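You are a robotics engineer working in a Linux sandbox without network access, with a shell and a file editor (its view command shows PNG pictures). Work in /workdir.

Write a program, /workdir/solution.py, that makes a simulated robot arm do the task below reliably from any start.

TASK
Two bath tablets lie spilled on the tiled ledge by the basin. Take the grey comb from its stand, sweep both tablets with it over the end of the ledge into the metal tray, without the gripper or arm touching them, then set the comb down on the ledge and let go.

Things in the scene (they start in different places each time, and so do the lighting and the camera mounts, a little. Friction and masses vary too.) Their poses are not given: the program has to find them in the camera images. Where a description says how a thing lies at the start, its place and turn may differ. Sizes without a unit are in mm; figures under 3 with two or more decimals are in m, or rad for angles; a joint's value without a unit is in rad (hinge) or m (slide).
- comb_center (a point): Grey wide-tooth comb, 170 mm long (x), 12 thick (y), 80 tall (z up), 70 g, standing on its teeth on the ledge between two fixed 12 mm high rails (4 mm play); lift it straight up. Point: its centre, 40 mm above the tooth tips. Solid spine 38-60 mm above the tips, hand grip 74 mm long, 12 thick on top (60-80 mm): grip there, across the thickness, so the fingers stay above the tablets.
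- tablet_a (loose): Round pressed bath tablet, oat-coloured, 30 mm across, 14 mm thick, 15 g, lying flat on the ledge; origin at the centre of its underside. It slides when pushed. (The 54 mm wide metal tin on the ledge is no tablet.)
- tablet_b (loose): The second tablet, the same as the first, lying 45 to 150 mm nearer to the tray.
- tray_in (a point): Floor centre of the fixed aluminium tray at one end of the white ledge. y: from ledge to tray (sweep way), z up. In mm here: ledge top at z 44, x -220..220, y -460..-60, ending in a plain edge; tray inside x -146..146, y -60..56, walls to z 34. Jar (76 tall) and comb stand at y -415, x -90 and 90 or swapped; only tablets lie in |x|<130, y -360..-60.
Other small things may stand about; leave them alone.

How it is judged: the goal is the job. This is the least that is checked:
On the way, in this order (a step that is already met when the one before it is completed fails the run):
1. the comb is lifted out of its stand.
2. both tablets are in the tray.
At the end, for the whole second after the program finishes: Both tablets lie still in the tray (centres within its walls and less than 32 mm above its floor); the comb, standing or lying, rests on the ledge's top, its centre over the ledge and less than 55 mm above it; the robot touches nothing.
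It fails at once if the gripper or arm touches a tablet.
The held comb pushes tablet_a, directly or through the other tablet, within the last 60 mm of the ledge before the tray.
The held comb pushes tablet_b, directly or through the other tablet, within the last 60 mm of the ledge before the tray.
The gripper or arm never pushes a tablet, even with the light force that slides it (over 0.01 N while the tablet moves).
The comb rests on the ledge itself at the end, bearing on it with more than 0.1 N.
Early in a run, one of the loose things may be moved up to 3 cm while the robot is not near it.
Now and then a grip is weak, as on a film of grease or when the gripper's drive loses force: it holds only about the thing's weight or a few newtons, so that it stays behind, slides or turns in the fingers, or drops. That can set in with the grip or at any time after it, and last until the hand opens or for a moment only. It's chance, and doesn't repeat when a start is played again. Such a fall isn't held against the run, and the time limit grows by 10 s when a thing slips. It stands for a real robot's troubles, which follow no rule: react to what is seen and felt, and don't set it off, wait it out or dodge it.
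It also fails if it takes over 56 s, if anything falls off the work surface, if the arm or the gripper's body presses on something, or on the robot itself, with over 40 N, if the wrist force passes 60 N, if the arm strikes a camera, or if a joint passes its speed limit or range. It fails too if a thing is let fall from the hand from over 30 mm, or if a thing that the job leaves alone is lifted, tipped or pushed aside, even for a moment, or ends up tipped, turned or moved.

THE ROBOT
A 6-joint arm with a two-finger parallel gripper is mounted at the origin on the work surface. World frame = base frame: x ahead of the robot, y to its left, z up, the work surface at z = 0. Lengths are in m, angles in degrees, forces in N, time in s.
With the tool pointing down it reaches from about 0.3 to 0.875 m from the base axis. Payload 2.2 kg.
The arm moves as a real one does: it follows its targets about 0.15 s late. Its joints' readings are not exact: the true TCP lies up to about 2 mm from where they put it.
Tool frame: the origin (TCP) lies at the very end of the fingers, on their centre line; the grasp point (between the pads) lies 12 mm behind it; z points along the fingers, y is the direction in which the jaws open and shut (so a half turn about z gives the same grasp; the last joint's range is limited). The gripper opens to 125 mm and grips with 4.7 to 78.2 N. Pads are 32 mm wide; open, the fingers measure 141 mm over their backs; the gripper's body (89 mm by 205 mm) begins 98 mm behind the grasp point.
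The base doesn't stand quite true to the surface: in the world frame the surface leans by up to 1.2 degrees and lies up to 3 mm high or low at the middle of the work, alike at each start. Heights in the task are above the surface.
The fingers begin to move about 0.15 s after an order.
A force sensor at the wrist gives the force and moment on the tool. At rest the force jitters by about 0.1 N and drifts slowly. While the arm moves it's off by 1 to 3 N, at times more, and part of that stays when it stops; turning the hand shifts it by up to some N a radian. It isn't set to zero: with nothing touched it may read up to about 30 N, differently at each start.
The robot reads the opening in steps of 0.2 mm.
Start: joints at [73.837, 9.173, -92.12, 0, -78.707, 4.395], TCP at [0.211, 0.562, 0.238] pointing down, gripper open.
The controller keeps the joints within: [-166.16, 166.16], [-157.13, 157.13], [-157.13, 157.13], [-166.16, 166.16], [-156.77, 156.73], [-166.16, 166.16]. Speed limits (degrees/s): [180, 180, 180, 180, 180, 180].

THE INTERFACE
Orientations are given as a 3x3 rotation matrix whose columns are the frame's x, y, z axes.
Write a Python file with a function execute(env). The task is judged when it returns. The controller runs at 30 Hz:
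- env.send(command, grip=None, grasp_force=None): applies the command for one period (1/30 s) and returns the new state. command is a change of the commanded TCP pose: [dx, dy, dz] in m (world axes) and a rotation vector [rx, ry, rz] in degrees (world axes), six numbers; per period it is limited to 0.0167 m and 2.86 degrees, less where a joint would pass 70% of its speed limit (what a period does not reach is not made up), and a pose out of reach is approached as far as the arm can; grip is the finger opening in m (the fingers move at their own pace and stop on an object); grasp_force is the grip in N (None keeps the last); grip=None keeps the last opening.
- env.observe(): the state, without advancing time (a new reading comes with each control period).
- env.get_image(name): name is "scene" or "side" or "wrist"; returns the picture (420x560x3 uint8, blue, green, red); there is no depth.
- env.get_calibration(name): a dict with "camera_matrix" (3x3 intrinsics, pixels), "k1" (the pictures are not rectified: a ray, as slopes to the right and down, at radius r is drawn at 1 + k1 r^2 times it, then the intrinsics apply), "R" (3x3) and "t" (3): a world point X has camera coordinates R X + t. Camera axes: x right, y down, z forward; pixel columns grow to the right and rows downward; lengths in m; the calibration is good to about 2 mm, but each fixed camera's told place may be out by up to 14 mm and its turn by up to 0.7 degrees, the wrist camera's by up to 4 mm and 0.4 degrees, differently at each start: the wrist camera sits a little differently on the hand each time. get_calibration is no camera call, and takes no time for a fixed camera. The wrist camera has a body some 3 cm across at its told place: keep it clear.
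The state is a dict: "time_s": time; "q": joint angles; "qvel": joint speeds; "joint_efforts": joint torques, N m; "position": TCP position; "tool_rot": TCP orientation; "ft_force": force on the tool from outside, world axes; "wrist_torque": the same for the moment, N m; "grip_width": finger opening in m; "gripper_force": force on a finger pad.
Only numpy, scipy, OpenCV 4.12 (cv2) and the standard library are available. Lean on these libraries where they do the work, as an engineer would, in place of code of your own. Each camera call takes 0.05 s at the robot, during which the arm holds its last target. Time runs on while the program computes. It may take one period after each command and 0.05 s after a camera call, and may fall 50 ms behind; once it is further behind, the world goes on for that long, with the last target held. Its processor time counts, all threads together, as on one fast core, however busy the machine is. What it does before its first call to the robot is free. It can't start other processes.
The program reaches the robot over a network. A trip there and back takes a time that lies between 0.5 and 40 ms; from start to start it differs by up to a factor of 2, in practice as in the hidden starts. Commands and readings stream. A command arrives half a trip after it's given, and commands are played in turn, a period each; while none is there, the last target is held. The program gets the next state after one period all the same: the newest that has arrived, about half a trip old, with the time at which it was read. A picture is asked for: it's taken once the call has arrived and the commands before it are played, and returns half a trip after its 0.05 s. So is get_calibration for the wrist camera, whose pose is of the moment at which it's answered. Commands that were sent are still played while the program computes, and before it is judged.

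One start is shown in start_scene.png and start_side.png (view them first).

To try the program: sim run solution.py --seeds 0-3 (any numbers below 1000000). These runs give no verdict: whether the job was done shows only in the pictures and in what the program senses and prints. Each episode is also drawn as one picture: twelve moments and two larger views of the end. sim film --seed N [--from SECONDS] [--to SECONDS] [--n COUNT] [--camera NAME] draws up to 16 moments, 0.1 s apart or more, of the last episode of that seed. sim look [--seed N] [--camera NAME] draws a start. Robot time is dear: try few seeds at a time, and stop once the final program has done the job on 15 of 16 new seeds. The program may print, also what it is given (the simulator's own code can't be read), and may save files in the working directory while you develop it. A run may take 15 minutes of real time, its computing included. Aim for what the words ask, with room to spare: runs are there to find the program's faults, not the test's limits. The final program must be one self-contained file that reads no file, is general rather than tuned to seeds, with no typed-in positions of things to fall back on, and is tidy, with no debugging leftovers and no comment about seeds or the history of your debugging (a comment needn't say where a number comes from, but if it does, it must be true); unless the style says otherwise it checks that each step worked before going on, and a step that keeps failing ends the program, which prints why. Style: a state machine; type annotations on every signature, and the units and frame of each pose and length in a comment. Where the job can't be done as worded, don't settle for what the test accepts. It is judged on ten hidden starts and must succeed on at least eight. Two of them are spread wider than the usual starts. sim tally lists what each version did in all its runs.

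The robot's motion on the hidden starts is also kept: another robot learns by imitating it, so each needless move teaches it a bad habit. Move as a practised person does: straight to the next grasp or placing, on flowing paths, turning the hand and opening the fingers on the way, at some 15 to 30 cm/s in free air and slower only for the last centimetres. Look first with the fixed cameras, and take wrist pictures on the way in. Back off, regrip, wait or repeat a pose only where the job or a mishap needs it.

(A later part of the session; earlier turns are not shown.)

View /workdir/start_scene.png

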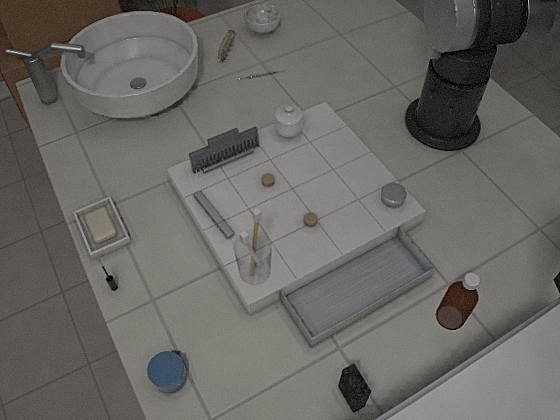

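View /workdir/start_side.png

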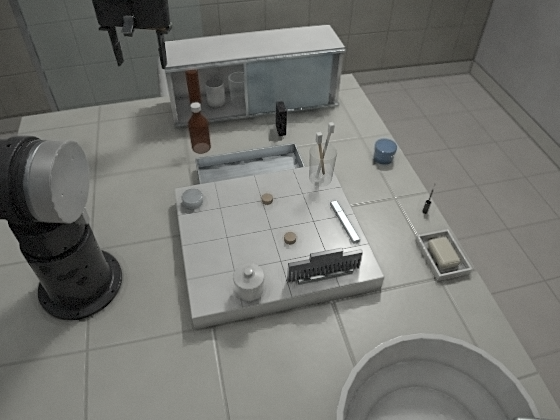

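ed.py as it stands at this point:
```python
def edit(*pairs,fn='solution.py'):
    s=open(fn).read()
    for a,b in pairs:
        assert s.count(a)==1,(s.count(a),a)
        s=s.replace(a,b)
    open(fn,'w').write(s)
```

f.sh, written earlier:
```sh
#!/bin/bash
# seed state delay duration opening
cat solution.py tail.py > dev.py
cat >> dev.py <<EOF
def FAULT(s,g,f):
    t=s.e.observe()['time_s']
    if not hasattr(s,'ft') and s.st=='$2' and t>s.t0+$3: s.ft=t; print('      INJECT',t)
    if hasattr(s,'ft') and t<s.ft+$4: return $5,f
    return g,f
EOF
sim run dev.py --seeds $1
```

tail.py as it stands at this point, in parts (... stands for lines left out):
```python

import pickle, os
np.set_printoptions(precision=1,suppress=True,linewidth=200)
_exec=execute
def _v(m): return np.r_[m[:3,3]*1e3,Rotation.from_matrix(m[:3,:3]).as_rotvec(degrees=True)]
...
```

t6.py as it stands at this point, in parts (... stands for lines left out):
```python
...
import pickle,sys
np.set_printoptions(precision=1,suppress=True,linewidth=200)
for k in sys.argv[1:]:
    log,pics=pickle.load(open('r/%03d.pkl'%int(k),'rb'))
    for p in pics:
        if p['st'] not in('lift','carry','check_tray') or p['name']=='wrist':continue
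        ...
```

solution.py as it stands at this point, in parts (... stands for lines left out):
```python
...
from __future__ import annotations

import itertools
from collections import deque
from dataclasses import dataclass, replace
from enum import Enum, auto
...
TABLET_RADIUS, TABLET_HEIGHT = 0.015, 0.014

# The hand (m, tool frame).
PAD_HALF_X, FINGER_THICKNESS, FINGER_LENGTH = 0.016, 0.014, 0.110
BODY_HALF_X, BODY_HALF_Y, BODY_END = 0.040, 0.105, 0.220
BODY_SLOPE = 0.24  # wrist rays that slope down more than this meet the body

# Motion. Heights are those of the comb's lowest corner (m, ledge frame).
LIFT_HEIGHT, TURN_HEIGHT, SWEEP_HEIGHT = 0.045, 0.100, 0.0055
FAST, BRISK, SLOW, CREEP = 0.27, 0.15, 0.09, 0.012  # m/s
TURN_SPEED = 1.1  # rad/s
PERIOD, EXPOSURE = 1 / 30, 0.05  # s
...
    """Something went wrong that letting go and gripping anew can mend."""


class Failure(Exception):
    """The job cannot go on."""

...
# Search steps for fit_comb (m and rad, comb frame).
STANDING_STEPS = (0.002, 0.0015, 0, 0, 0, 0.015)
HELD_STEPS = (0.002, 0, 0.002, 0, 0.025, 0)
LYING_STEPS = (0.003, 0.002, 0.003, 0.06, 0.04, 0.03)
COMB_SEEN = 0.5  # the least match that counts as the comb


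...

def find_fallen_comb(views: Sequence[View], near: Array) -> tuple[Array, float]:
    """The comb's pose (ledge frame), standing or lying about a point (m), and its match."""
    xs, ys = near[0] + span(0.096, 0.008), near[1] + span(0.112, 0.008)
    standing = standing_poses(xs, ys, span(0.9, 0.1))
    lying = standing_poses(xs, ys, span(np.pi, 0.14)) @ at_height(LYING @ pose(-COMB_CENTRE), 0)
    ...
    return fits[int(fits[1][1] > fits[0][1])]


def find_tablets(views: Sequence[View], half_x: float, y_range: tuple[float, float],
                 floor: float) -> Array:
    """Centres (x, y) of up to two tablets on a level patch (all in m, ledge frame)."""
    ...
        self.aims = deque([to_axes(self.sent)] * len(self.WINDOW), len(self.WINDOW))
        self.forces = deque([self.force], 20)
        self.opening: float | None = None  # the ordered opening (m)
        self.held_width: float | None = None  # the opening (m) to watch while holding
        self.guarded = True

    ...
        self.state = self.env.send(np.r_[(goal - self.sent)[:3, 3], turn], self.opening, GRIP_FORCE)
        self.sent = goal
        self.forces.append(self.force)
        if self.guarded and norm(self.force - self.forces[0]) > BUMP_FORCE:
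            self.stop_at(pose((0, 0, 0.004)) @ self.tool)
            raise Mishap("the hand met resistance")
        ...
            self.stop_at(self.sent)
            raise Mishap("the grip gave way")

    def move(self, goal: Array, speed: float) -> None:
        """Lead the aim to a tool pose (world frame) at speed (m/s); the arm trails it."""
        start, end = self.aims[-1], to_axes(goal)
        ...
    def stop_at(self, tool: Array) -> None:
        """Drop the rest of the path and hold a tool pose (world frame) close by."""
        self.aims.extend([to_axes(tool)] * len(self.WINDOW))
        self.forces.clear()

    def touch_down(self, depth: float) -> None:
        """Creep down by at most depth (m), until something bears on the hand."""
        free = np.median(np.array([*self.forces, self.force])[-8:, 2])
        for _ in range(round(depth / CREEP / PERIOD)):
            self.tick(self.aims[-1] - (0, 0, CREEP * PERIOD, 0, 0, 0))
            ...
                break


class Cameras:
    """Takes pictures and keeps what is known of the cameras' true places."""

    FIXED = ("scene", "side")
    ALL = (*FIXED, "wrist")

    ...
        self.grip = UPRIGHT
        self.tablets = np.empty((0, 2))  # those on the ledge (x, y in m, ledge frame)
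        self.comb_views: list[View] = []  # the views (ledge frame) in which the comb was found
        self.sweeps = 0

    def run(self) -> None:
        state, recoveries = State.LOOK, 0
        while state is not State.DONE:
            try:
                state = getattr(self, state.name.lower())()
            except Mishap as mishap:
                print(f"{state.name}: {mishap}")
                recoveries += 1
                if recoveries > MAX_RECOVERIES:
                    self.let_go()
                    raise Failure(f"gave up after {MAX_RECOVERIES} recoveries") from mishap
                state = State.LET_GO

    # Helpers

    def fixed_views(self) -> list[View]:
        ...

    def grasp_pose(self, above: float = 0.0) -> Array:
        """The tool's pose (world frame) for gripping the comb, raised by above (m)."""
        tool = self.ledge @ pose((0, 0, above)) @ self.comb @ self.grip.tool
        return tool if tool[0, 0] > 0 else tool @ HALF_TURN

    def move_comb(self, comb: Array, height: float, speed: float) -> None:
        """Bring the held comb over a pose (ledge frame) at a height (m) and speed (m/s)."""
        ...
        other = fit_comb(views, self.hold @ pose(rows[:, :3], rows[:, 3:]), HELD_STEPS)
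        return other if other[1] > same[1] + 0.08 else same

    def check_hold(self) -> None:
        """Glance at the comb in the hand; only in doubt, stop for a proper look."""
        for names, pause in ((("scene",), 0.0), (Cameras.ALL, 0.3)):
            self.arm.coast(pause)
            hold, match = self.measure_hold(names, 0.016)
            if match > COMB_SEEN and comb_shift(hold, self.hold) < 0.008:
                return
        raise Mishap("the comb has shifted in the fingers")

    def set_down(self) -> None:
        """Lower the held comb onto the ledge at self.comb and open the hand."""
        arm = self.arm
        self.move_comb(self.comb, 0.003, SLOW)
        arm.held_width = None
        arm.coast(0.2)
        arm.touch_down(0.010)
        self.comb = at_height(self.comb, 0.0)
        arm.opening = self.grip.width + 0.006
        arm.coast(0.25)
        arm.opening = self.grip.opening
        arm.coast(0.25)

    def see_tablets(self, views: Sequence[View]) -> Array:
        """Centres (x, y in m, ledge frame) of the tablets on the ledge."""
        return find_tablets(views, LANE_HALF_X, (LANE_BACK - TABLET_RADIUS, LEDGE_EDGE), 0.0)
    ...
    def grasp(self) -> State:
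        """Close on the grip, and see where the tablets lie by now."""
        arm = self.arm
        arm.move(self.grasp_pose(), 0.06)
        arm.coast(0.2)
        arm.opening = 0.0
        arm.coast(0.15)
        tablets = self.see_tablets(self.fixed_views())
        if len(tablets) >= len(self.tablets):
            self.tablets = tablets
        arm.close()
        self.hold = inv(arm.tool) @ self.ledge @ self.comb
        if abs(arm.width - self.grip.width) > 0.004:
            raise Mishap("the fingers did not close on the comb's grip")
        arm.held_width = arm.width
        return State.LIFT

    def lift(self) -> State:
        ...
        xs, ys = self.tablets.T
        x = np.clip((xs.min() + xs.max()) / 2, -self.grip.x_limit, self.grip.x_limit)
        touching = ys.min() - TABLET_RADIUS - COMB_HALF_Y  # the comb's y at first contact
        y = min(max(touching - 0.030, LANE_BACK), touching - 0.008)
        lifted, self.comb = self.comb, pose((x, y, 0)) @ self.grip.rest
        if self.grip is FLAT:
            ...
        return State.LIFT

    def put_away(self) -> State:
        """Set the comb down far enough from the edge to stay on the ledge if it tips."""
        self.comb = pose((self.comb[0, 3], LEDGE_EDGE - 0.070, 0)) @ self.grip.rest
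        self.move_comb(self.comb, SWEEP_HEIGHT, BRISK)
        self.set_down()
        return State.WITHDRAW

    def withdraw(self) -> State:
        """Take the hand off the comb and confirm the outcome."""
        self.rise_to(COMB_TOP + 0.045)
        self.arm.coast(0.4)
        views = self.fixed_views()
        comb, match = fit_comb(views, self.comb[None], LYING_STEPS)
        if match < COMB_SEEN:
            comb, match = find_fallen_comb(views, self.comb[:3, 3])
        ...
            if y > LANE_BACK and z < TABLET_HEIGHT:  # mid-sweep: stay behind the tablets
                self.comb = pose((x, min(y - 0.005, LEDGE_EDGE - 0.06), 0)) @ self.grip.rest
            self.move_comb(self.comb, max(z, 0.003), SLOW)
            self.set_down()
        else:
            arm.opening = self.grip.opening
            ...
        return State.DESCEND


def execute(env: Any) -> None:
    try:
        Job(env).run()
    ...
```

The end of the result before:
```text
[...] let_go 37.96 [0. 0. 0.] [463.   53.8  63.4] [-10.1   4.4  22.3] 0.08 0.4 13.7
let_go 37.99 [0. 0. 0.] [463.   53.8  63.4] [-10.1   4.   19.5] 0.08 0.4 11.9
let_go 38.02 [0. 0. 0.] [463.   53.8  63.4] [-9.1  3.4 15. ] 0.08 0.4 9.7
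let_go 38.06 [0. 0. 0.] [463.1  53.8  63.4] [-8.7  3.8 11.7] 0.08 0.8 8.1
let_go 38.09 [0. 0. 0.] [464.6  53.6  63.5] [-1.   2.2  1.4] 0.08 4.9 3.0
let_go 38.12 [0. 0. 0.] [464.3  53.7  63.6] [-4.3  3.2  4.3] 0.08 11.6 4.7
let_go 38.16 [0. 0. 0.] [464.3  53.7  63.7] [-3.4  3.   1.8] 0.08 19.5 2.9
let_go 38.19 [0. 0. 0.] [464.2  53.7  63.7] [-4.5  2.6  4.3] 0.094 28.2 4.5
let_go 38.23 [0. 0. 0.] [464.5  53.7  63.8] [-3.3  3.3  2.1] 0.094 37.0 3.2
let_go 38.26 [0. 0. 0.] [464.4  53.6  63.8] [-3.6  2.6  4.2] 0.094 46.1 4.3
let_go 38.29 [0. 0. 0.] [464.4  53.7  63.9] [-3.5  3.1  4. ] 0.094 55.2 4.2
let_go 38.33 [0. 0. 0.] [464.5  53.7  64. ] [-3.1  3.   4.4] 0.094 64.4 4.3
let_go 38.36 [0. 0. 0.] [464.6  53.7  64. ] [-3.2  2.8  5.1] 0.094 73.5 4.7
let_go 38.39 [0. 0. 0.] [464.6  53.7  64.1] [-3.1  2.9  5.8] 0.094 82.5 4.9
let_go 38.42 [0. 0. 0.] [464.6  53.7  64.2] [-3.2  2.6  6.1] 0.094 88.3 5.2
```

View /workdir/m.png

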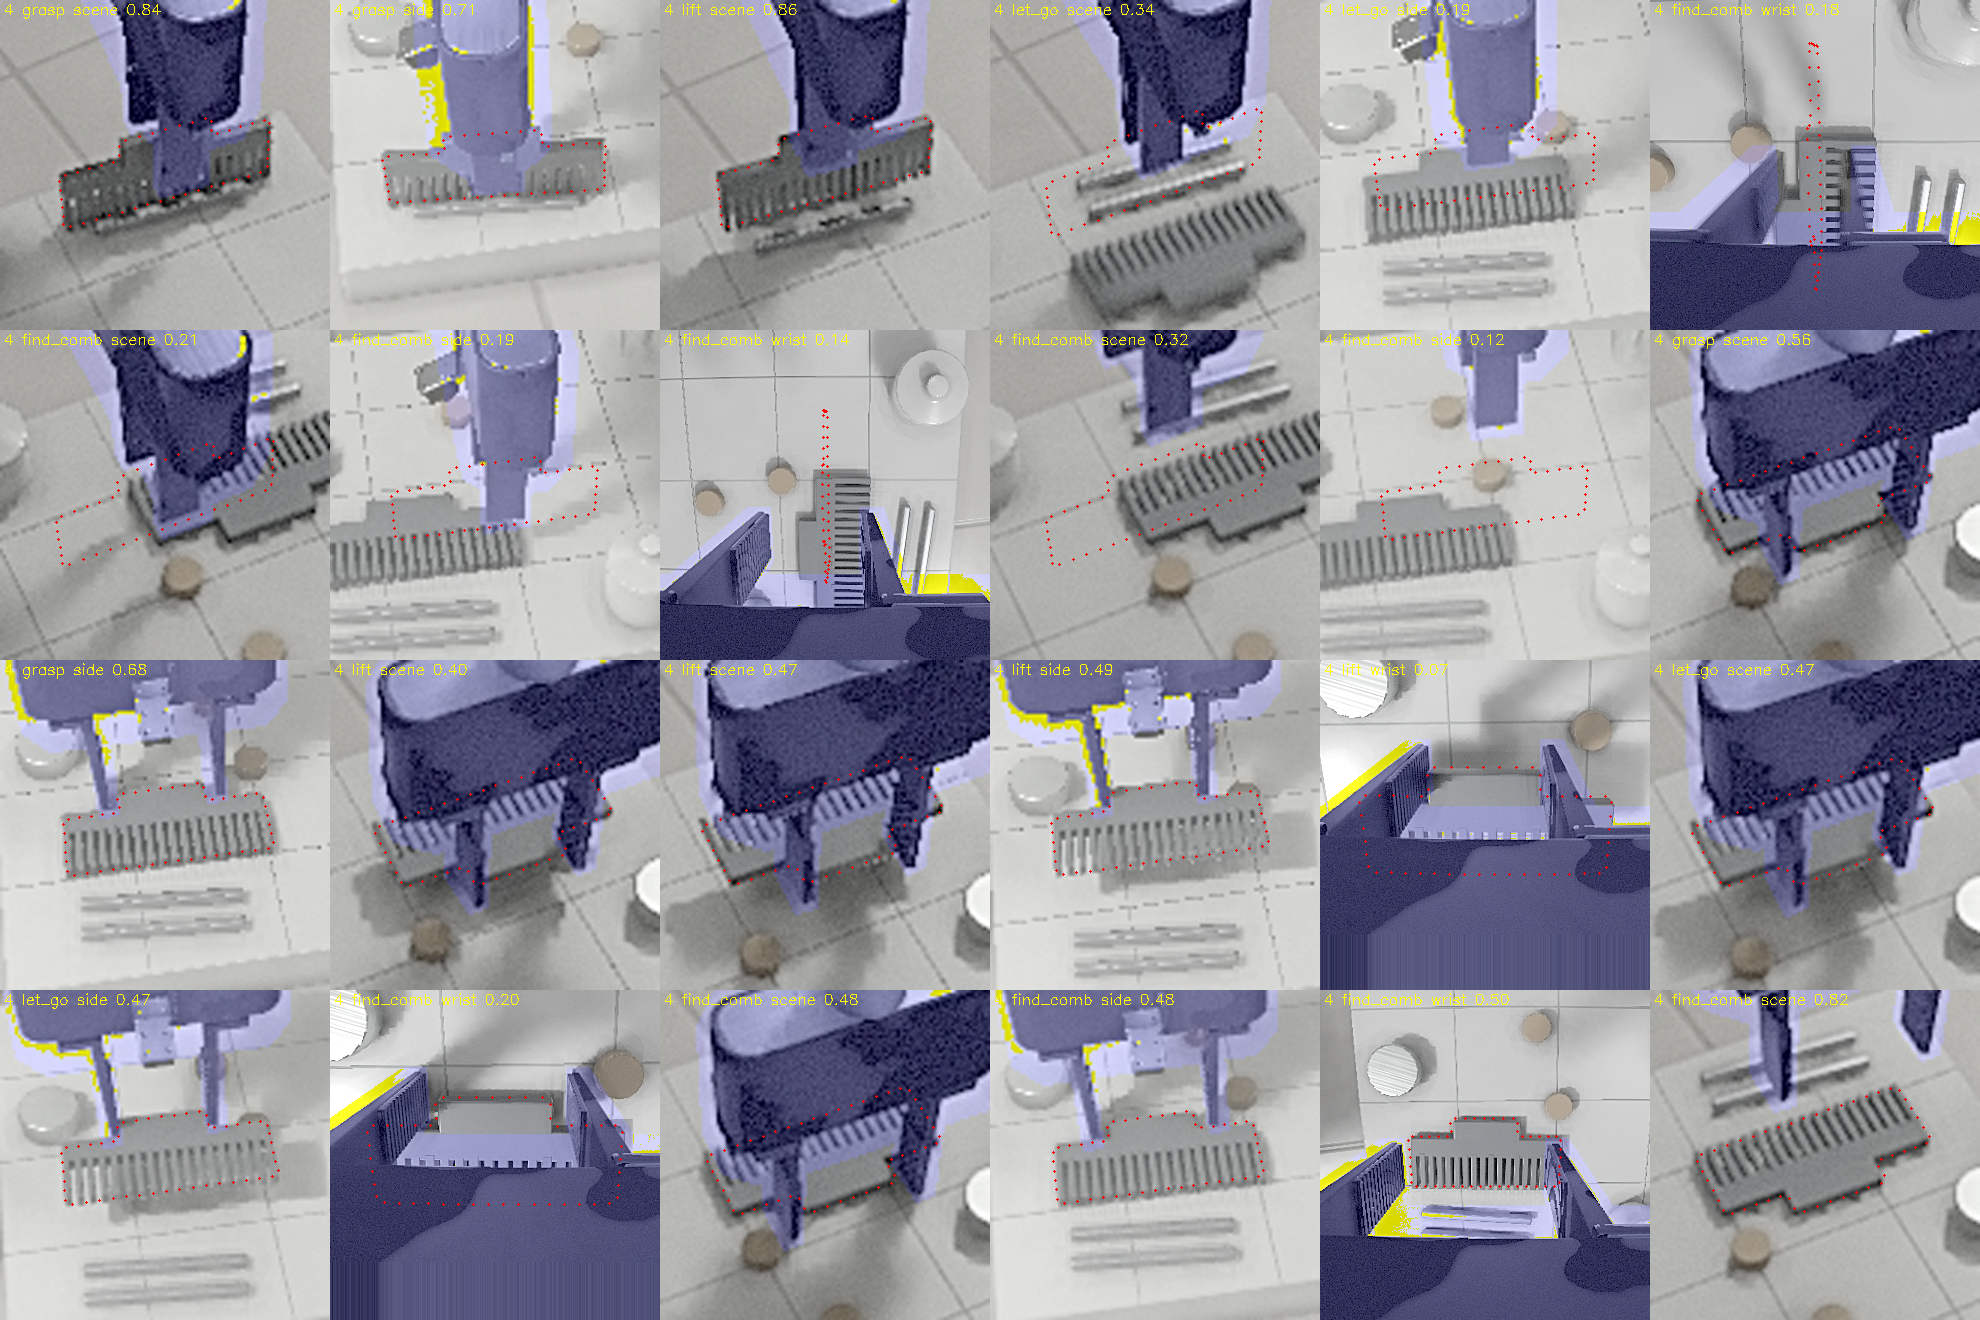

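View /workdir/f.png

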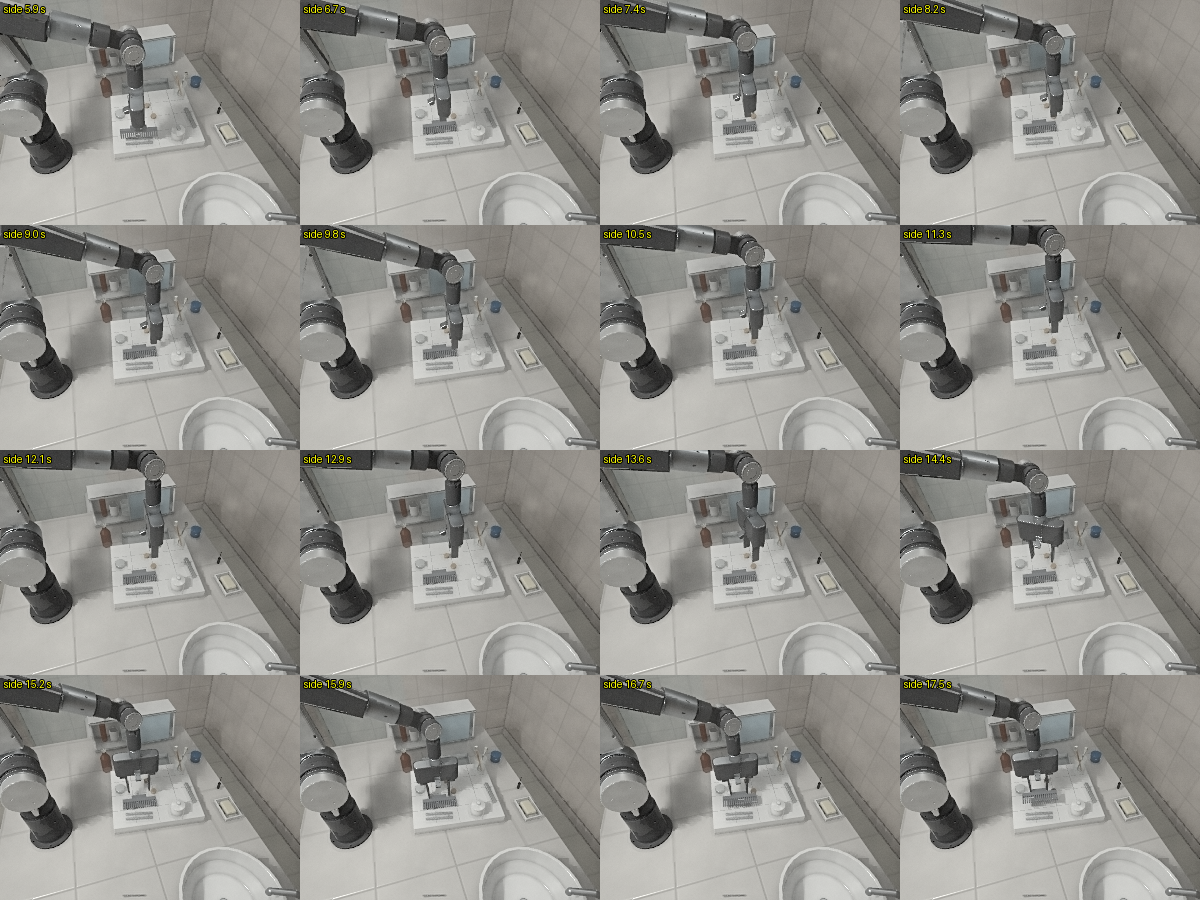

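```bash
cd /workdir; python3 - <<'E'
from ed import edit
s=open('solution.py').read()
cut=lambda a,b:s[s.index(a):s.index(b,s.index(a))]
edit(
('''class Failure(Exception):''','''class Bump(Mishap):
    """The hand, or the comb in it, ran into something."""


class Failure(Exception):'''),
(cut("        self.held_width: float","\n    @property"),"""        self.least_width = 0.0  # m; an opening below this means a dropped comb
        self.least_grip = 0.0  # N; a pad force below this means a failing grip
"""),
(cut("        if self.guarded and","    def move(self"),'''        if norm(self.force - self.forces[0]) > BUMP_FORCE:
            self.stop_at(pose((0, 0, 0.004)) @ self.tool)
            raise Bump("the hand met resistance")
        if self.width < self.least_width or abs(self.state["gripper_force"]) < self.least_grip:
            self.stop_at(self.sent)
            raise Mishap("the grip gave way")

'''),
("self.least_width = 0.0  # m;","self.least_width = -np.inf  # m;"),
('''        self.forces.clear()

''','''
    def calm(self, duration: float) -> None:
        """Stand for a time (s) after a mishap, while the force on the hand dies down."""
        self.least_width, self.least_grip = -np.inf, 0.0
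        for _ in range(round(duration / PERIOD)):
            self.forces.clear()
            self.tick(self.aims[-1])

'''),
("np.array([*self.forces, self.force])","np.array(self.forces)"),
('''                break


class Cameras''','''                break

    def release(self, opening: float) -> None:
        """Open to a width (m), at first only a little, so that the pads steady the comb."""
        self.opening = self.width + 0.006
        self.calm(0.2)
        self.opening = opening
        self.coast(0.2)


class Cameras'''),
("Stand for a time (s) after a mishap, while the force on the hand dies down.","Stand for a time (s), with the grip unwatched, while contact forces die down."),
(cut("    def check_hold","    def see_tablets"),'''    def check_hold(self) -> None:
        """Glance at the comb in the hand; only in doubt, stop for a proper look."""
        for names, pause in ((("scene",), 0.0), (Cameras.ALL, 0.3)):
            self.arm.coast(pause)
            hold, match = self.measure_hold(names, 0.016)
            if match > HELD_COMB_SEEN and comb_shift(hold, self.hold) < 0.008:
                return
        raise Mishap("the comb has shifted in the fingers")

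'''),
("COMB_SEEN = 0.5  # the least match that counts as the comb","# The least match that counts as the comb; the hand hides and shades a held one.\nCOMB_SEEN, HELD_COMB_SEEN = 0.5, 0.38"),
("""        if len(tablets) >= len(self.tablets):
            self.tablets = tablets
""","""        self.tablets = tablets if len(tablets) == 2 else np.vstack([tablets, self.tablets])
"""),
("arm.move(self.grasp_pose(), 0.06)","arm.move(self.grasp_pose(), 0.06 if self.grip is UPRIGHT else 0.03)"),
("        arm.held_width = arm.width\n","        arm.least_width, arm.least_grip = arm.width - 0.002, GRIP_FORCE / 3\n"),
("touching - 0.030","touching - 0.035"),
("""        self.set_down()
        return State.WITHDRAW""","""        self.move_comb(self.comb, 0.003, SLOW)
        self.arm.coast(0.2)
        self.arm.touch_down(0.010)
        self.arm.release(self.grip.opening)
        return State.WITHDRAW"""),
(cut("        views = self.fixed_views()\n        comb, match = fit_comb(views, self.comb[None], LYING","def execute"),'''        views = [*self.fixed_views(), self.wrist_view()]
        if len(self.see_tablets(views)) > 0:
            if self.sweeps < MAX_SWEEPS:
                return State.FIND_COMB
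            raise Failure(f"a tablet is still on the ledge after {self.sweeps} sweeps")
        arrived = find_tablets(views, TRAY_HALF_X, (LEDGE_EDGE, TRAY_END), TRAY_FLOOR)
        if len(arrived) == 0:  # one is enough, since it may cover the other
            raise Failure("the tablets have left the ledge but are not to be seen in the tray")
        comb, match = fit_comb(views, at_height(self.comb, 0.0)[None], STANDING_STEPS)
        if match < COMB_SEEN:
            comb, match = find_fallen_comb(views, apply(self.comb, COMB_CENTRE))
        if match < COMB_SEEN or apply(comb, COMB_CENTRE)[1] > LEDGE_EDGE:
            raise Failure("the comb is not to be seen on the ledge")
        return State.DONE

    def let_go(self) -> State:
        """After a mishap: set the comb down if it is still in the fingers, and open them."""
        arm = self.arm
        arm.calm(0.3)
        if arm.opening == 0.0 and arm.width > self.grip.width - 0.004:
            arm.least_width = arm.width - 0.002
            hold, match = self.measure_hold(Cameras.ALL, 0.024)
            if match > HELD_COMB_SEEN:
                self.hold = hold
            held = inv(self.ledge) @ arm.tool @ self.hold  # the comb's pose (ledge frame)
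            height = max(apply(held, COMB_CORNERS)[:, 2].min(), 0.003)
            if not isinstance(self.mishap, Bump):
                x, y = held[:2, 3]
                if y > LANE_BACK and self.stumbled not in (State.LIFT, State.CARRY):
                    self.comb = pose((x, min(y - 0.005, PARK_Y), 0)) @ self.grip.rest
                self.move_comb(self.comb, height, SLOW)
                height = min(height, 0.010)
                self.move_comb(self.comb, height, 0.05)
                arm.coast(0.2)
            arm.touch_down(height + 0.008)
        arm.release(self.grip.opening)
        return State.FIND_COMB

    def find_comb(self) -> State:
        """Find the loose comb: first under the fingers, then anywhere round about."""
        views = [self.place_ledge(0.001), *self.fixed_views()]
        x, y, _, yaw = to_axes(inv(self.ledge) @ self.arm.tool)[:4]
        under = standing_poses(x + span(0.02, 0.005), y + span(0.015, 0.003), yaw + span(0.12, 0.04))
        self.comb, match = fit_comb(views, under, STANDING_STEPS)
        following = State.GRASP
        if match < COMB_SEEN or self.stumbled in (State.DESCEND, State.GRASP):
            self.rise_to(0.16)
            self.arm.coast(0.5)
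            views = [self.place_ledge(0.001), *self.fixed_views()]
            self.comb, match = find_fallen_comb(views, np.array([x, y]))
            following = State.DESCEND
        if match < COMB_SEEN:
            raise Failure("the comb is lost: it is not to be seen on the ledge")
        self.comb_views, self.tablets = views, self.see_tablets(views)
        if len(self.tablets) == 0:
            return State.WITHDRAW
        self.grip = UPRIGHT if self.comb[2, 2] > 0.7 else FLAT
        if self.grip is FLAT and self.finger_room() < 0.003:
            raise Failure("the comb has fallen where the fingers would touch a tablet")
        self.arm.opening = self.grip.opening
        return following


'''),
("LEDGE_EDGE - 0.070, 0)) @ self.grip.rest","PARK_Y, 0)) @ self.grip.rest"),
("FAST, BRISK,","PARK_Y = LEDGE_EDGE - 0.070  # m, ledge frame; a comb that tips here stays on the ledge\nFAST, BRISK,"),
("Set the comb down far enough from the edge to stay on the ledge if it tips.","Draw the comb back from the edge, set it down and let go."),
("""        self.sweeps = 0
""","""        self.sweeps = 0
        self.mishap: Mishap | None = None  # the latest one
        self.stumbled: State | None = None  # the state in which it happened
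"""),
(cut("    def run(self)","    # Helpers"),'''    def run(self) -> None:
        state, visits = State.LOOK, Counter[State]()
        while state is not State.DONE:
            visits[state] += 1
            if state in (State.GRASP, State.FIND_COMB) and visits[state] > MAX_GRIPS \\
                    or visits[state] > 2 * MAX_GRIPS:
                raise Failure(f"too many attempts; the last trouble was that {self.mishap}")
            try:
                state = getattr(self, state.name.lower())()
            except Mishap as mishap:
                print(f"{state.name}: {mishap}")
                self.mishap, self.stumbled, state = mishap, state, State.LET_GO

'''.replace('''state in (State.GRASP, State.FIND_COMB) and visits[state] > MAX_GRIPS \\
                    or visits[state] > 2 * MAX_GRIPS:''','''visits[State.FIND_COMB] > MAX_RECOVERIES or visits[state] > 2 * MAX_RECOVERIES:''')),
("import deque","import Counter, deque"),
('''        tool = self.ledge @ pose((0, 0, above)) @ self.comb @ self.grip.tool
        return tool if tool[0, 0] > 0 else tool @ HALF_TURN
''','''        tool = self.comb @ self.grip.tool  # ledge frame
        reach = self.grip.opening / 2 + TIP_THICKNESS
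        lowest = apply(tool, lattice((-PAD_HALF_X, PAD_HALF_X), (-reach, reach), 0))[:, 2].min()
        tool = self.ledge @ pose((0, 0, above + max(0.003 - lowest, 0))) @ tool
        return tool if tool[0, 0] > 0 else tool @ HALF_TURN

    def finger_room(self) -> float:
        """The least gap (m), seen from above, between a tablet and the open fingers."""
        tablets = np.c_[self.tablets, np.zeros(len(self.tablets))]
        x, y, _ = abs(apply(inv(self.comb @ self.grip.tool), tablets)).T  # m, tool frame
        beyond = (x - PAD_HALF_X, y - self.grip.opening / 2 - TIP_THICKNESS)
        within = self.grip.width / 2 - y
        return float(np.hypot(np.maximum(beyond[0], 0),
                              np.maximum(np.maximum(beyond[1], within), 0)).min()) - TABLET_RADIUS
'''),
("PAD_HALF_X, FINGER_THICKNESS, FINGER_LENGTH = 0.016, 0.014, 0.110","PAD_HALF_X, TIP_THICKNESS, FINGER_THICKNESS, FINGER_LENGTH = 0.016, 0.008, 0.014, 0.110"),
(cut("    xs, ys = near[0]","def find_tablets"),'''    xs, ys = near[0] + span(0.064, 0.008), near[1] + span(0.096, 0.008)
    flat = at_height(LYING @ pose(-COMB_CENTRE), 0.0)
    standing = fit_comb(views, standing_poses(xs, ys, span(0.5, 0.1)), STANDING_STEPS, 3, 6)
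    lying, _ = fit_comb(views, standing_poses(xs, ys, span(np.pi, 0.14)) @ flat, LYING_STEPS, 4, 3)
    # It may be propped up by the stand or a tablet.
    rows = lattice(0, span(0.012, 0.004), span(0.008, 0.004), span(0.27, 0.09), 0, span(0.1, 0.1))
    guesses = lying @ pose(rows[:, :3] + COMB_CENTRE, rows[:, 3:]) @ pose(-COMB_CENTRE)
    guesses = guesses[apply(guesses, COMB_CORNERS)[..., 2].min(1) > -0.003]
    propped = fit_comb(views, guesses, FREE_STEPS)
    return propped if propped[1] > standing[1] else standing


'''),
("LYING_STEPS = (0.003, 0.002, 0.003, 0.06, 0.04, 0.03)","LYING_STEPS = (0.003, 0, 0.003, 0, 0.04, 0)\nFREE_STEPS = (0.002, 0.002, 0.002, 0.04, 0.02, 0.03)"),
)
edit(("'hold',names","'hold',names") if 0 else ("np.set_printoptions","np.set_printoptions"),fn='tail.py')
E
./f.sh 11 carry 0.35 0.12 0.02;  ./f.sh 1 carry 0.0 0.12 0.02; ./f.sh 2 sweep 0.9 0.12 0.014
```

```text
seed 11: ran (28.22 s, 1.57 s of it while the program computed)
  peaks (forces smoothed over 0.04 s; joint_speed as a share of its limit): {'wrist_N': 5.49, 'joint_speed': 0.4}
  printed:
     0.01 look       comb [ -92.9 -410.3    0.     0.     0.    -5.4] tab [   2. -265.  -24. -183.] w 125.1 dF [0 0 0]
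          ledge change [-2.8 -2.4 -8.7] n [-4.3 -5.6]
     0.62 reach      comb [ -92.9 -410.3    0.     0.     0.    -5.4] tab [   2. -265.  -24. -183.] w 60.1 dF [2.5 2.  1.7]
          ledge change [-0.1 -3.2  3.2] n [-4.5 -1.9]
     2.81 descend    comb [ -92.9 -411.     0.     0.     0.    -5. ] tab [   2. -265.  -24. -183.] w 60.1 dF [3.  5.6 1.8]
     3.88 grasp      comb [ -92.9 -411.     0.     0.     0.    -5. ] tab [   2. -265.  -24. -183.] w 12.0 dF [1.7 1.4 5.6]
          hold ('scene',) [-1.  -0.  -1.5 -0.   0.7 -0. ] 0.89 shift 2.8
     5.16 lift       comb [ -92.9 -411.     0.     0.     0.    -5. ] tab [   2. -265.  -24. -183.] w 12.0 dF [0.9 0.6 3.6]
          INJECT 6.0833
     5.72 carry      comb [ -11. -321.    0.    0.    0.    0.] tab [   2. -265.  -24. -183.] w 12.2 dF [1.6 1.1 1.5]
    CARRY: the grip gave way
     6.25 let_go     comb [ -11. -321.    0.    0.    0.    0.] tab [   2. -265.  -24. -183.] w 11.4 dF [1.9 1.  0.8]
          ledge change [-0.2 -0.6 -2.2] n [-4.7 -1.4]
          fit [ -81.8 -352.4    0.     0.     0.    -1.9] 0.51
     6.95 find_comb  comb [ -81.8 -352.4    0.     0.     0.    -1.9] tab [   0. -263.  -24. -181.] w 51.6 dF [0 0 0]
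     7.17 grasp      comb [ -81.8 -352.4    0.     0.     0.    -1.9] tab [   2. -265.  -24. -183.] w 0.4 dF [0.9 0.9 0.9]
    GRASP: the fingers did not close on the comb's grip
     9.38 let_go     comb [ -81.8 -352.4    0.     0.     0.    -1.9] tab [   2. -265.  -24. -183.] w 10.8 dF [0.2 0.3 0.3]
          ledge change [ 0.1 -0.3  0. ] n [-4.6 -1.5]
          fit [ -78.8 -354.9    0.     0.     0.    -0.4] 0.52
          ledge change [ 0.1  0.9 -0.1] n [-5.  -1.4]
          fit [ -79.7 -355.1    0.     0.     0.    -0.3] 0.52
          fit [ -77.2 -359.3    6.     1.4  126.7  126.7] 0.80
          fit [ -77.7 -359.3    4.5    0.9  126.4  126.4] 0.82
    10.08 find_comb  comb [ -77.7 -359.3    4.5    0.9  126.4  126.4] tab [ -24. -181.    2. -263.] w 60.1 dF [1.  1.8 1.9]
          ledge change [ 0.2 -2.3  0.7] n [-10.9  -3.3]
    12.58 descend    comb [ -77.7 -359.3    4.5    0.9  126.4  126.4] tab [ -24. -181.    2. -263.] w 94.0 dF [2.8 2.6 1.6]
    14.58 grasp      comb [ -77.7 -359.3    4.5    0.9  126.4  126.4] tab [ -24. -183.    0. -265.] w 73.7 dF [2.  1.4 1.6]
          hold ('scene',) [ 0.   0.  -3.5  0.  -1.4 -0. ] 0.48 shift 5.8
    16.30 lift       comb [ -77.7 -359.3    4.5    0.9  126.4  126.4] tab [ -24. -183.    0. -265.] w 73.7 dF [1.4 0.8 2.2]
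          hold ('scene',) [ 0.4 -0.  -1.6  0.  -2.1  0. ] 0.65 shift 5.1
    16.89 carry      comb [ -12. -321.    0.   90.    0.    0.] tab [ -24. -183.    0. -265.] w 73.7 dF [3.6 5.1 3.3]
    21.05 sweep      comb [ -12. -321.    0.   90.    0.    0.] tab [ -24. -183.    0. -265.] w 73.7 dF [2.1 2.3 1.7]
    23.55 check_ledge comb [ -12. -321.    0.   90.    0.    0.] tab [] w 73.7 dF [0 0 0]
    23.72 put_away   comb [ -12. -130.    0.   90.    0.    0.] tab [] w 84.1 dF [1.7 2.4 7. ]
          in tray [ 36.  20. -62. -10.]
          fit [  -8.5 -130.     7.1   90.     0.5   -0.5] 0.65
    25.48 withdraw   comb [ -12. -130.    0.   90.    0.    0.] tab [] w 94.0 dF [1.3 1.6 2.2]
    Done: the tablets are in the tray and the comb is on the ledge.
    r/005.pkl
seed 11 drawn, picture: /workdir/pics/film_31_11.png
1 run
seed 1: ran (17.43 s, 0.53 s of it while the program computed)
  peaks (forces smoothed over 0.04 s; joint_speed as a share of its limit): {'wrist_N': 8.54, 'joint_speed': 0.18}
  printed:
     0.01 look       comb [  90.6 -419.9    0.     0.     0.    -1. ] tab [  -8. -299.  -18. -185.] w 125.1 dF [0 0 0]
          ledge change [ 3.1 -2.9 -8. ] n [ -4.9 -10.4]
     0.58 reach      comb [  90.6 -419.9    0.     0.     0.    -1. ] tab [  -8. -299.  -18. -185.] w 60.1 dF [6.  2.4 3. ]
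          ledge change [ 0.4 -0.2  0.8] n [-6.8 -9.2]
     3.04 descend    comb [  90.6 -419.9    0.     0.     0.    -1. ] tab [  -8. -299.  -18. -185.] w 60.1 dF [3.8 4.8 2.6]
     4.11 grasp      comb [  90.6 -419.9    0.     0.     0.    -1. ] tab [  -8. -299.  -18. -187.] w 12.0 dF [1.2 1.7 1.1]
          hold ('scene',) [ 0.  -0.   1.5 -0.   0.4 -0. ] 0.77 shift 2.1
     5.33 lift       comb [  90.6 -419.9    0.     0.     0.    -1. ] tab [  -8. -299.  -18. -187.] w 12.0 dF [1.3 0.4 2.9]
          INJECT 5.9167
     5.88 carry      comb [ -13. -355.    0.    0.    0.    0.] tab [  -8. -299.  -18. -187.] w 12.2 dF [1.4 1.3 0.4]
    CARRY: the grip gave way
     6.08 let_go     comb [ -13. -355.    0.    0.    0.    0.] tab [  -8. -299.  -18. -187.] w 11.4 dF [0.6 1.6 1.6]
          ledge change [-0.1  0.  -0.7] n [-6.9 -9.1]
          fit [  72.9 -423.2    0.     0.     0.    -1.2] 0.65
     6.78 find_comb  comb [  72.9 -423.2    0.     0.     0.    -1.2] tab [ -18. -187.   -8. -299.] w 53.0 dF [0 0 0]
     6.96 grasp      comb [  72.9 -423.2    0.     0.     0.    -1.2] tab [ -18. -185.   -8. -299.] w 12.0 dF [0.9 1.3 1.2]
          hold ('scene',) [-0.5 -0.  -1.5 -0.   0.7  0. ] 0.74 shift 2.6
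     8.41 lift       comb [  72.9 -423.2    0.     0.     0.    -1.2] tab [ -18. -185.   -8. -299.] w 12.0 dF [0.7 1.2 2. ]
          hold ('scene',) [-2.5  0.   3.  -0.   0.7  0. ] 0.69 shift 4.8
     8.97 carry      comb [ -13. -355.    0.    0.    0.    0.] tab [ -18. -185.   -8. -299.] w 12.0 dF [1.9 1.8 1.5]
    10.37 sweep      comb [ -13. -355.    0.    0.    0.    0.] tab [ -18. -185.   -8. -299.] w 12.0 dF [2.2 1.5 2.2]
    13.13 check_ledge comb [ -13. -355.    0.    0.    0.    0.] tab [] w 12.0 dF [0 0 0]
    13.30 put_away   comb [ -13. -130.    0.    0.    0.    0.] tab [] w 22.5 dF [2.2 1.6 9.4]
          in tray [ -4. -24. -32. -22.]
          fit [ -12.  -130.4    0.     0.     0.     0. ] 0.70
    15.03 withdraw   comb [ -13. -130.    0.    0.    0.    0.] tab [] w 60.1 dF [1.  1.  1.5]
    Done: the tablets are in the tray and the comb is on the ledge.
    r/006.pkl
seed 1 drawn, picture: /workdir/pics/film_32_1.png
1 run
seed 2: ran (18.02 s, 0.66 s of it while the program computed)
  peaks (forces smoothed over 0.04 s; joint_speed as a share of its limit): {'wrist_N': 9.67, 'joint_speed': 0.19}
  printed:
     0.01 look       comb [  87.  -414.9    0.     0.     0.    -6. ] tab [  14. -289.    0. -165.] w 125.1 dF [0 0 0]
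          ledge change [-1.6 13.2 -9.3] n [ -9.1 -12.3]
     0.63 reach      comb [  87.  -414.9    0.     0.     0.    -6. ] tab [  14. -289.    0. -165.] w 60.1 dF [2.9 3.5 2.3]
          ledge change [ 0.5 -4.8  1.7] n [-10.   -9.5]
     3.43 descend    comb [  88.2 -413.5    0.     0.     0.    -6.2] tab [  14. -289.    0. -165.] w 60.1 dF [3.2 6.1 1.9]
     4.56 grasp      comb [  88.2 -413.5    0.     0.     0.    -6.2] tab [  14. -289.    0. -165.] w 12.0 dF [1.4 0.8 1.1]
          hold ('scene',) [-0.5 -0.  -1.  -0.   0.7  0. ] 0.78 shift 2.1
     5.81 lift       comb [  88.2 -413.5    0.     0.     0.    -6.2] tab [  14. -289.    0. -165.] w 12.0 dF [1.5 1.7 2.8]
          hold ('scene',) [-0.  -0.   2.  -0.  -1.4  0. ] 0.72 shift 4.4
     6.37 carry      comb [   7. -345.    0.    0.    0.    0.] tab [  14. -289.    0. -165.] w 12.0 dF [3.  1.6 1. ]
          INJECT 8.625
     7.69 sweep      comb [   7. -345.    0.    0.    0.    0.] tab [  14. -289.    0. -165.] w 12.2 dF [1.4 0.8 2.7]
    SWEEP: the grip gave way
          hold ('scene', 'side', 'wrist') [-2.5  0.  -7.5 -0.   0.7  0. ] 0.70 shift 8.9
     8.79 let_go     comb [   6.3 -230.7    0.     0.     0.     0. ] tab [  14. -289.    0. -165.] w 22.5 dF [ 3.   3.1 10.3]
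          ledge change [ 0.8  0.4 -2.8] n [-9.6 -8.9]
          fit [   7.2 -232.5    0.     0.     0.     0.3] 0.73
    10.88 find_comb  comb [   7.2 -232.5    0.     0.     0.     0.3] tab [  16. -203.    2. -165.] w 57.1 dF [0 0 0]
    11.06 grasp      comb [   7.2 -232.5    0.     0.     0.     0.3] tab [  16. -201.    2. -167.] w 12.0 dF [0.7 0.8 1.7]
    11.81 lift       comb [   7.2 -232.5    0.     0.     0.     0.3] tab [  16. -201.    2. -167.] w 12.0 dF [0.  0.2 0.8]
    11.88 sweep      comb [   7.2 -232.5    0.     0.     0.     0.3] tab [  16. -201.    2. -167.] w 12.0 dF [0.8 2.3 1.5]
    13.71 check_ledge comb [   7.2 -232.5    0.     0.     0.     0.3] tab [] w 12.0 dF [0 0 0]
    13.88 put_away   comb [   7.2 -130.     0.     0.     0.     0. ] tab [] w 22.5 dF [2.8 1.5 9.3]
          in tray [ 20. -24.  -8. -22.]
          fit [   9.7 -130.8    0.     0.     0.    -0.2] 0.77
    15.62 withdraw   comb [   7.2 -130.     0.     0.     0.     0. ] tab [] w 60.1 dF [1.4 1.  2.3]
    Done: the tablets are in the tray and the comb is on the ledge.
    r/007.pkl
seed 2 drawn, picture: /workdir/pics/film_33_2.png
1 run
```

View /workdir/pics/film_31_11.png

```bash
cd /workdir; cat > plot.py <<'E'
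from solution import *
import pickle,sys
o=[]
for k in sys.argv[1:]:
    log,pics=pickle.load(open('r/%03d.pkl'%int(k),'rb'))
    t=np.array([l[3]['time_s'] for l in log]);P=np.array([l[3]['position'] for l in log]);v=norm(np.diff(P,axis=0),axis=1)/np.maximum(np.diff(t),1e-3)
    im=np.full((400,1900,3),255,np.uint8)
    for y in(.1,.2,.3):cv2.line(im,(0,int(390-y*1e3)),(1200,int(390-y*1e3)),(220,)*3)
    cv2.polylines(im,[np.c_[t[1:]*80,390-v*1e3].astype(np.int32)],False,(200,0,0),2)
    for i in range(1,len(log)):
        if log[i][0]!=log[i-1][0]: cv2.line(im,(int(t[i]*80),0),(int(t[i]*80),400),(0,150,0));cv2.putText(im,log[i][0],(int(t[i]*80),15),0,.45,(0,0,0))
    Q=apply(inv(pics[-1]['L']),P)
    m=Q[:,1]<0
    cv2.polylines(im,[np.c_[1880+Q[m,1]*1500,300-Q[m,2]*1500].astype(np.int32)],False,(0,0,200),1)
    cv2.polylines(im,[np.c_[1880+Q[m,1]*1500,330-Q[m,0]*700].astype(np.int32)],False,(0,100,0),1)
    o.append(im); q=np.array([l[3]['q'] for l in log]);print(q.min(0).round(),q.max(0).round())
cv2.imwrite('m.png',np.vstack(o))
E
python3 plot.py 0 5 7
```

View /workdir/m.png

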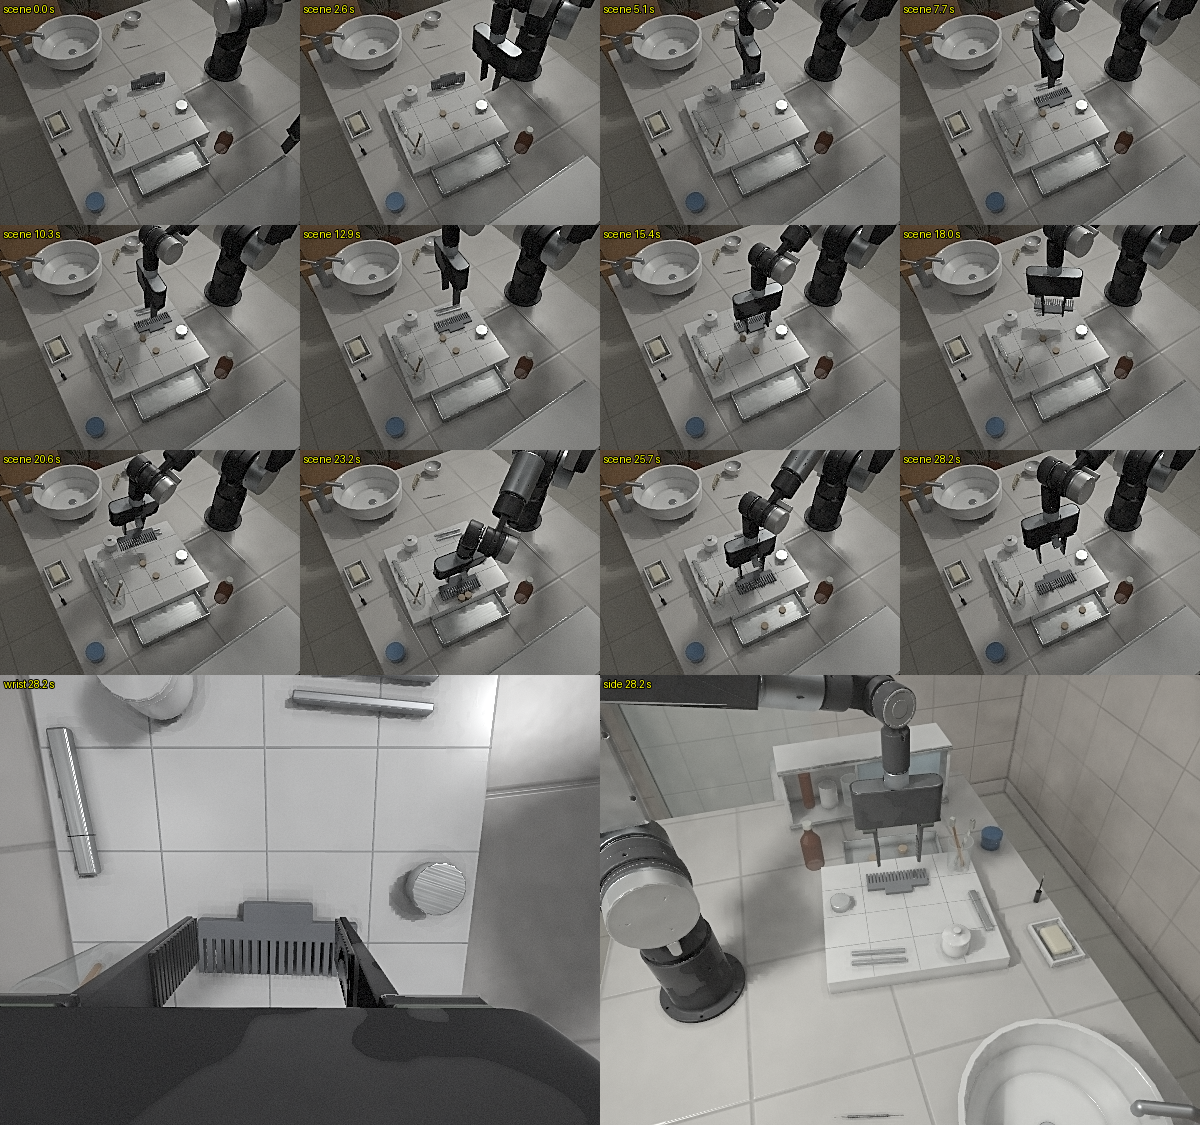

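```text
[  -4.  -20. -121.   -0.  -79.    4.] [ 74.  18. -92.   0. -63.  33.]
[  -4.  -24. -125.  -17.  -79.  -70.] [ 74.  20. -92.   1. -56. 134.]
[ -12.  -11. -113.   -0.  -79.   -0.] [ 74.  20. -90.   1. -63.  28.]
```

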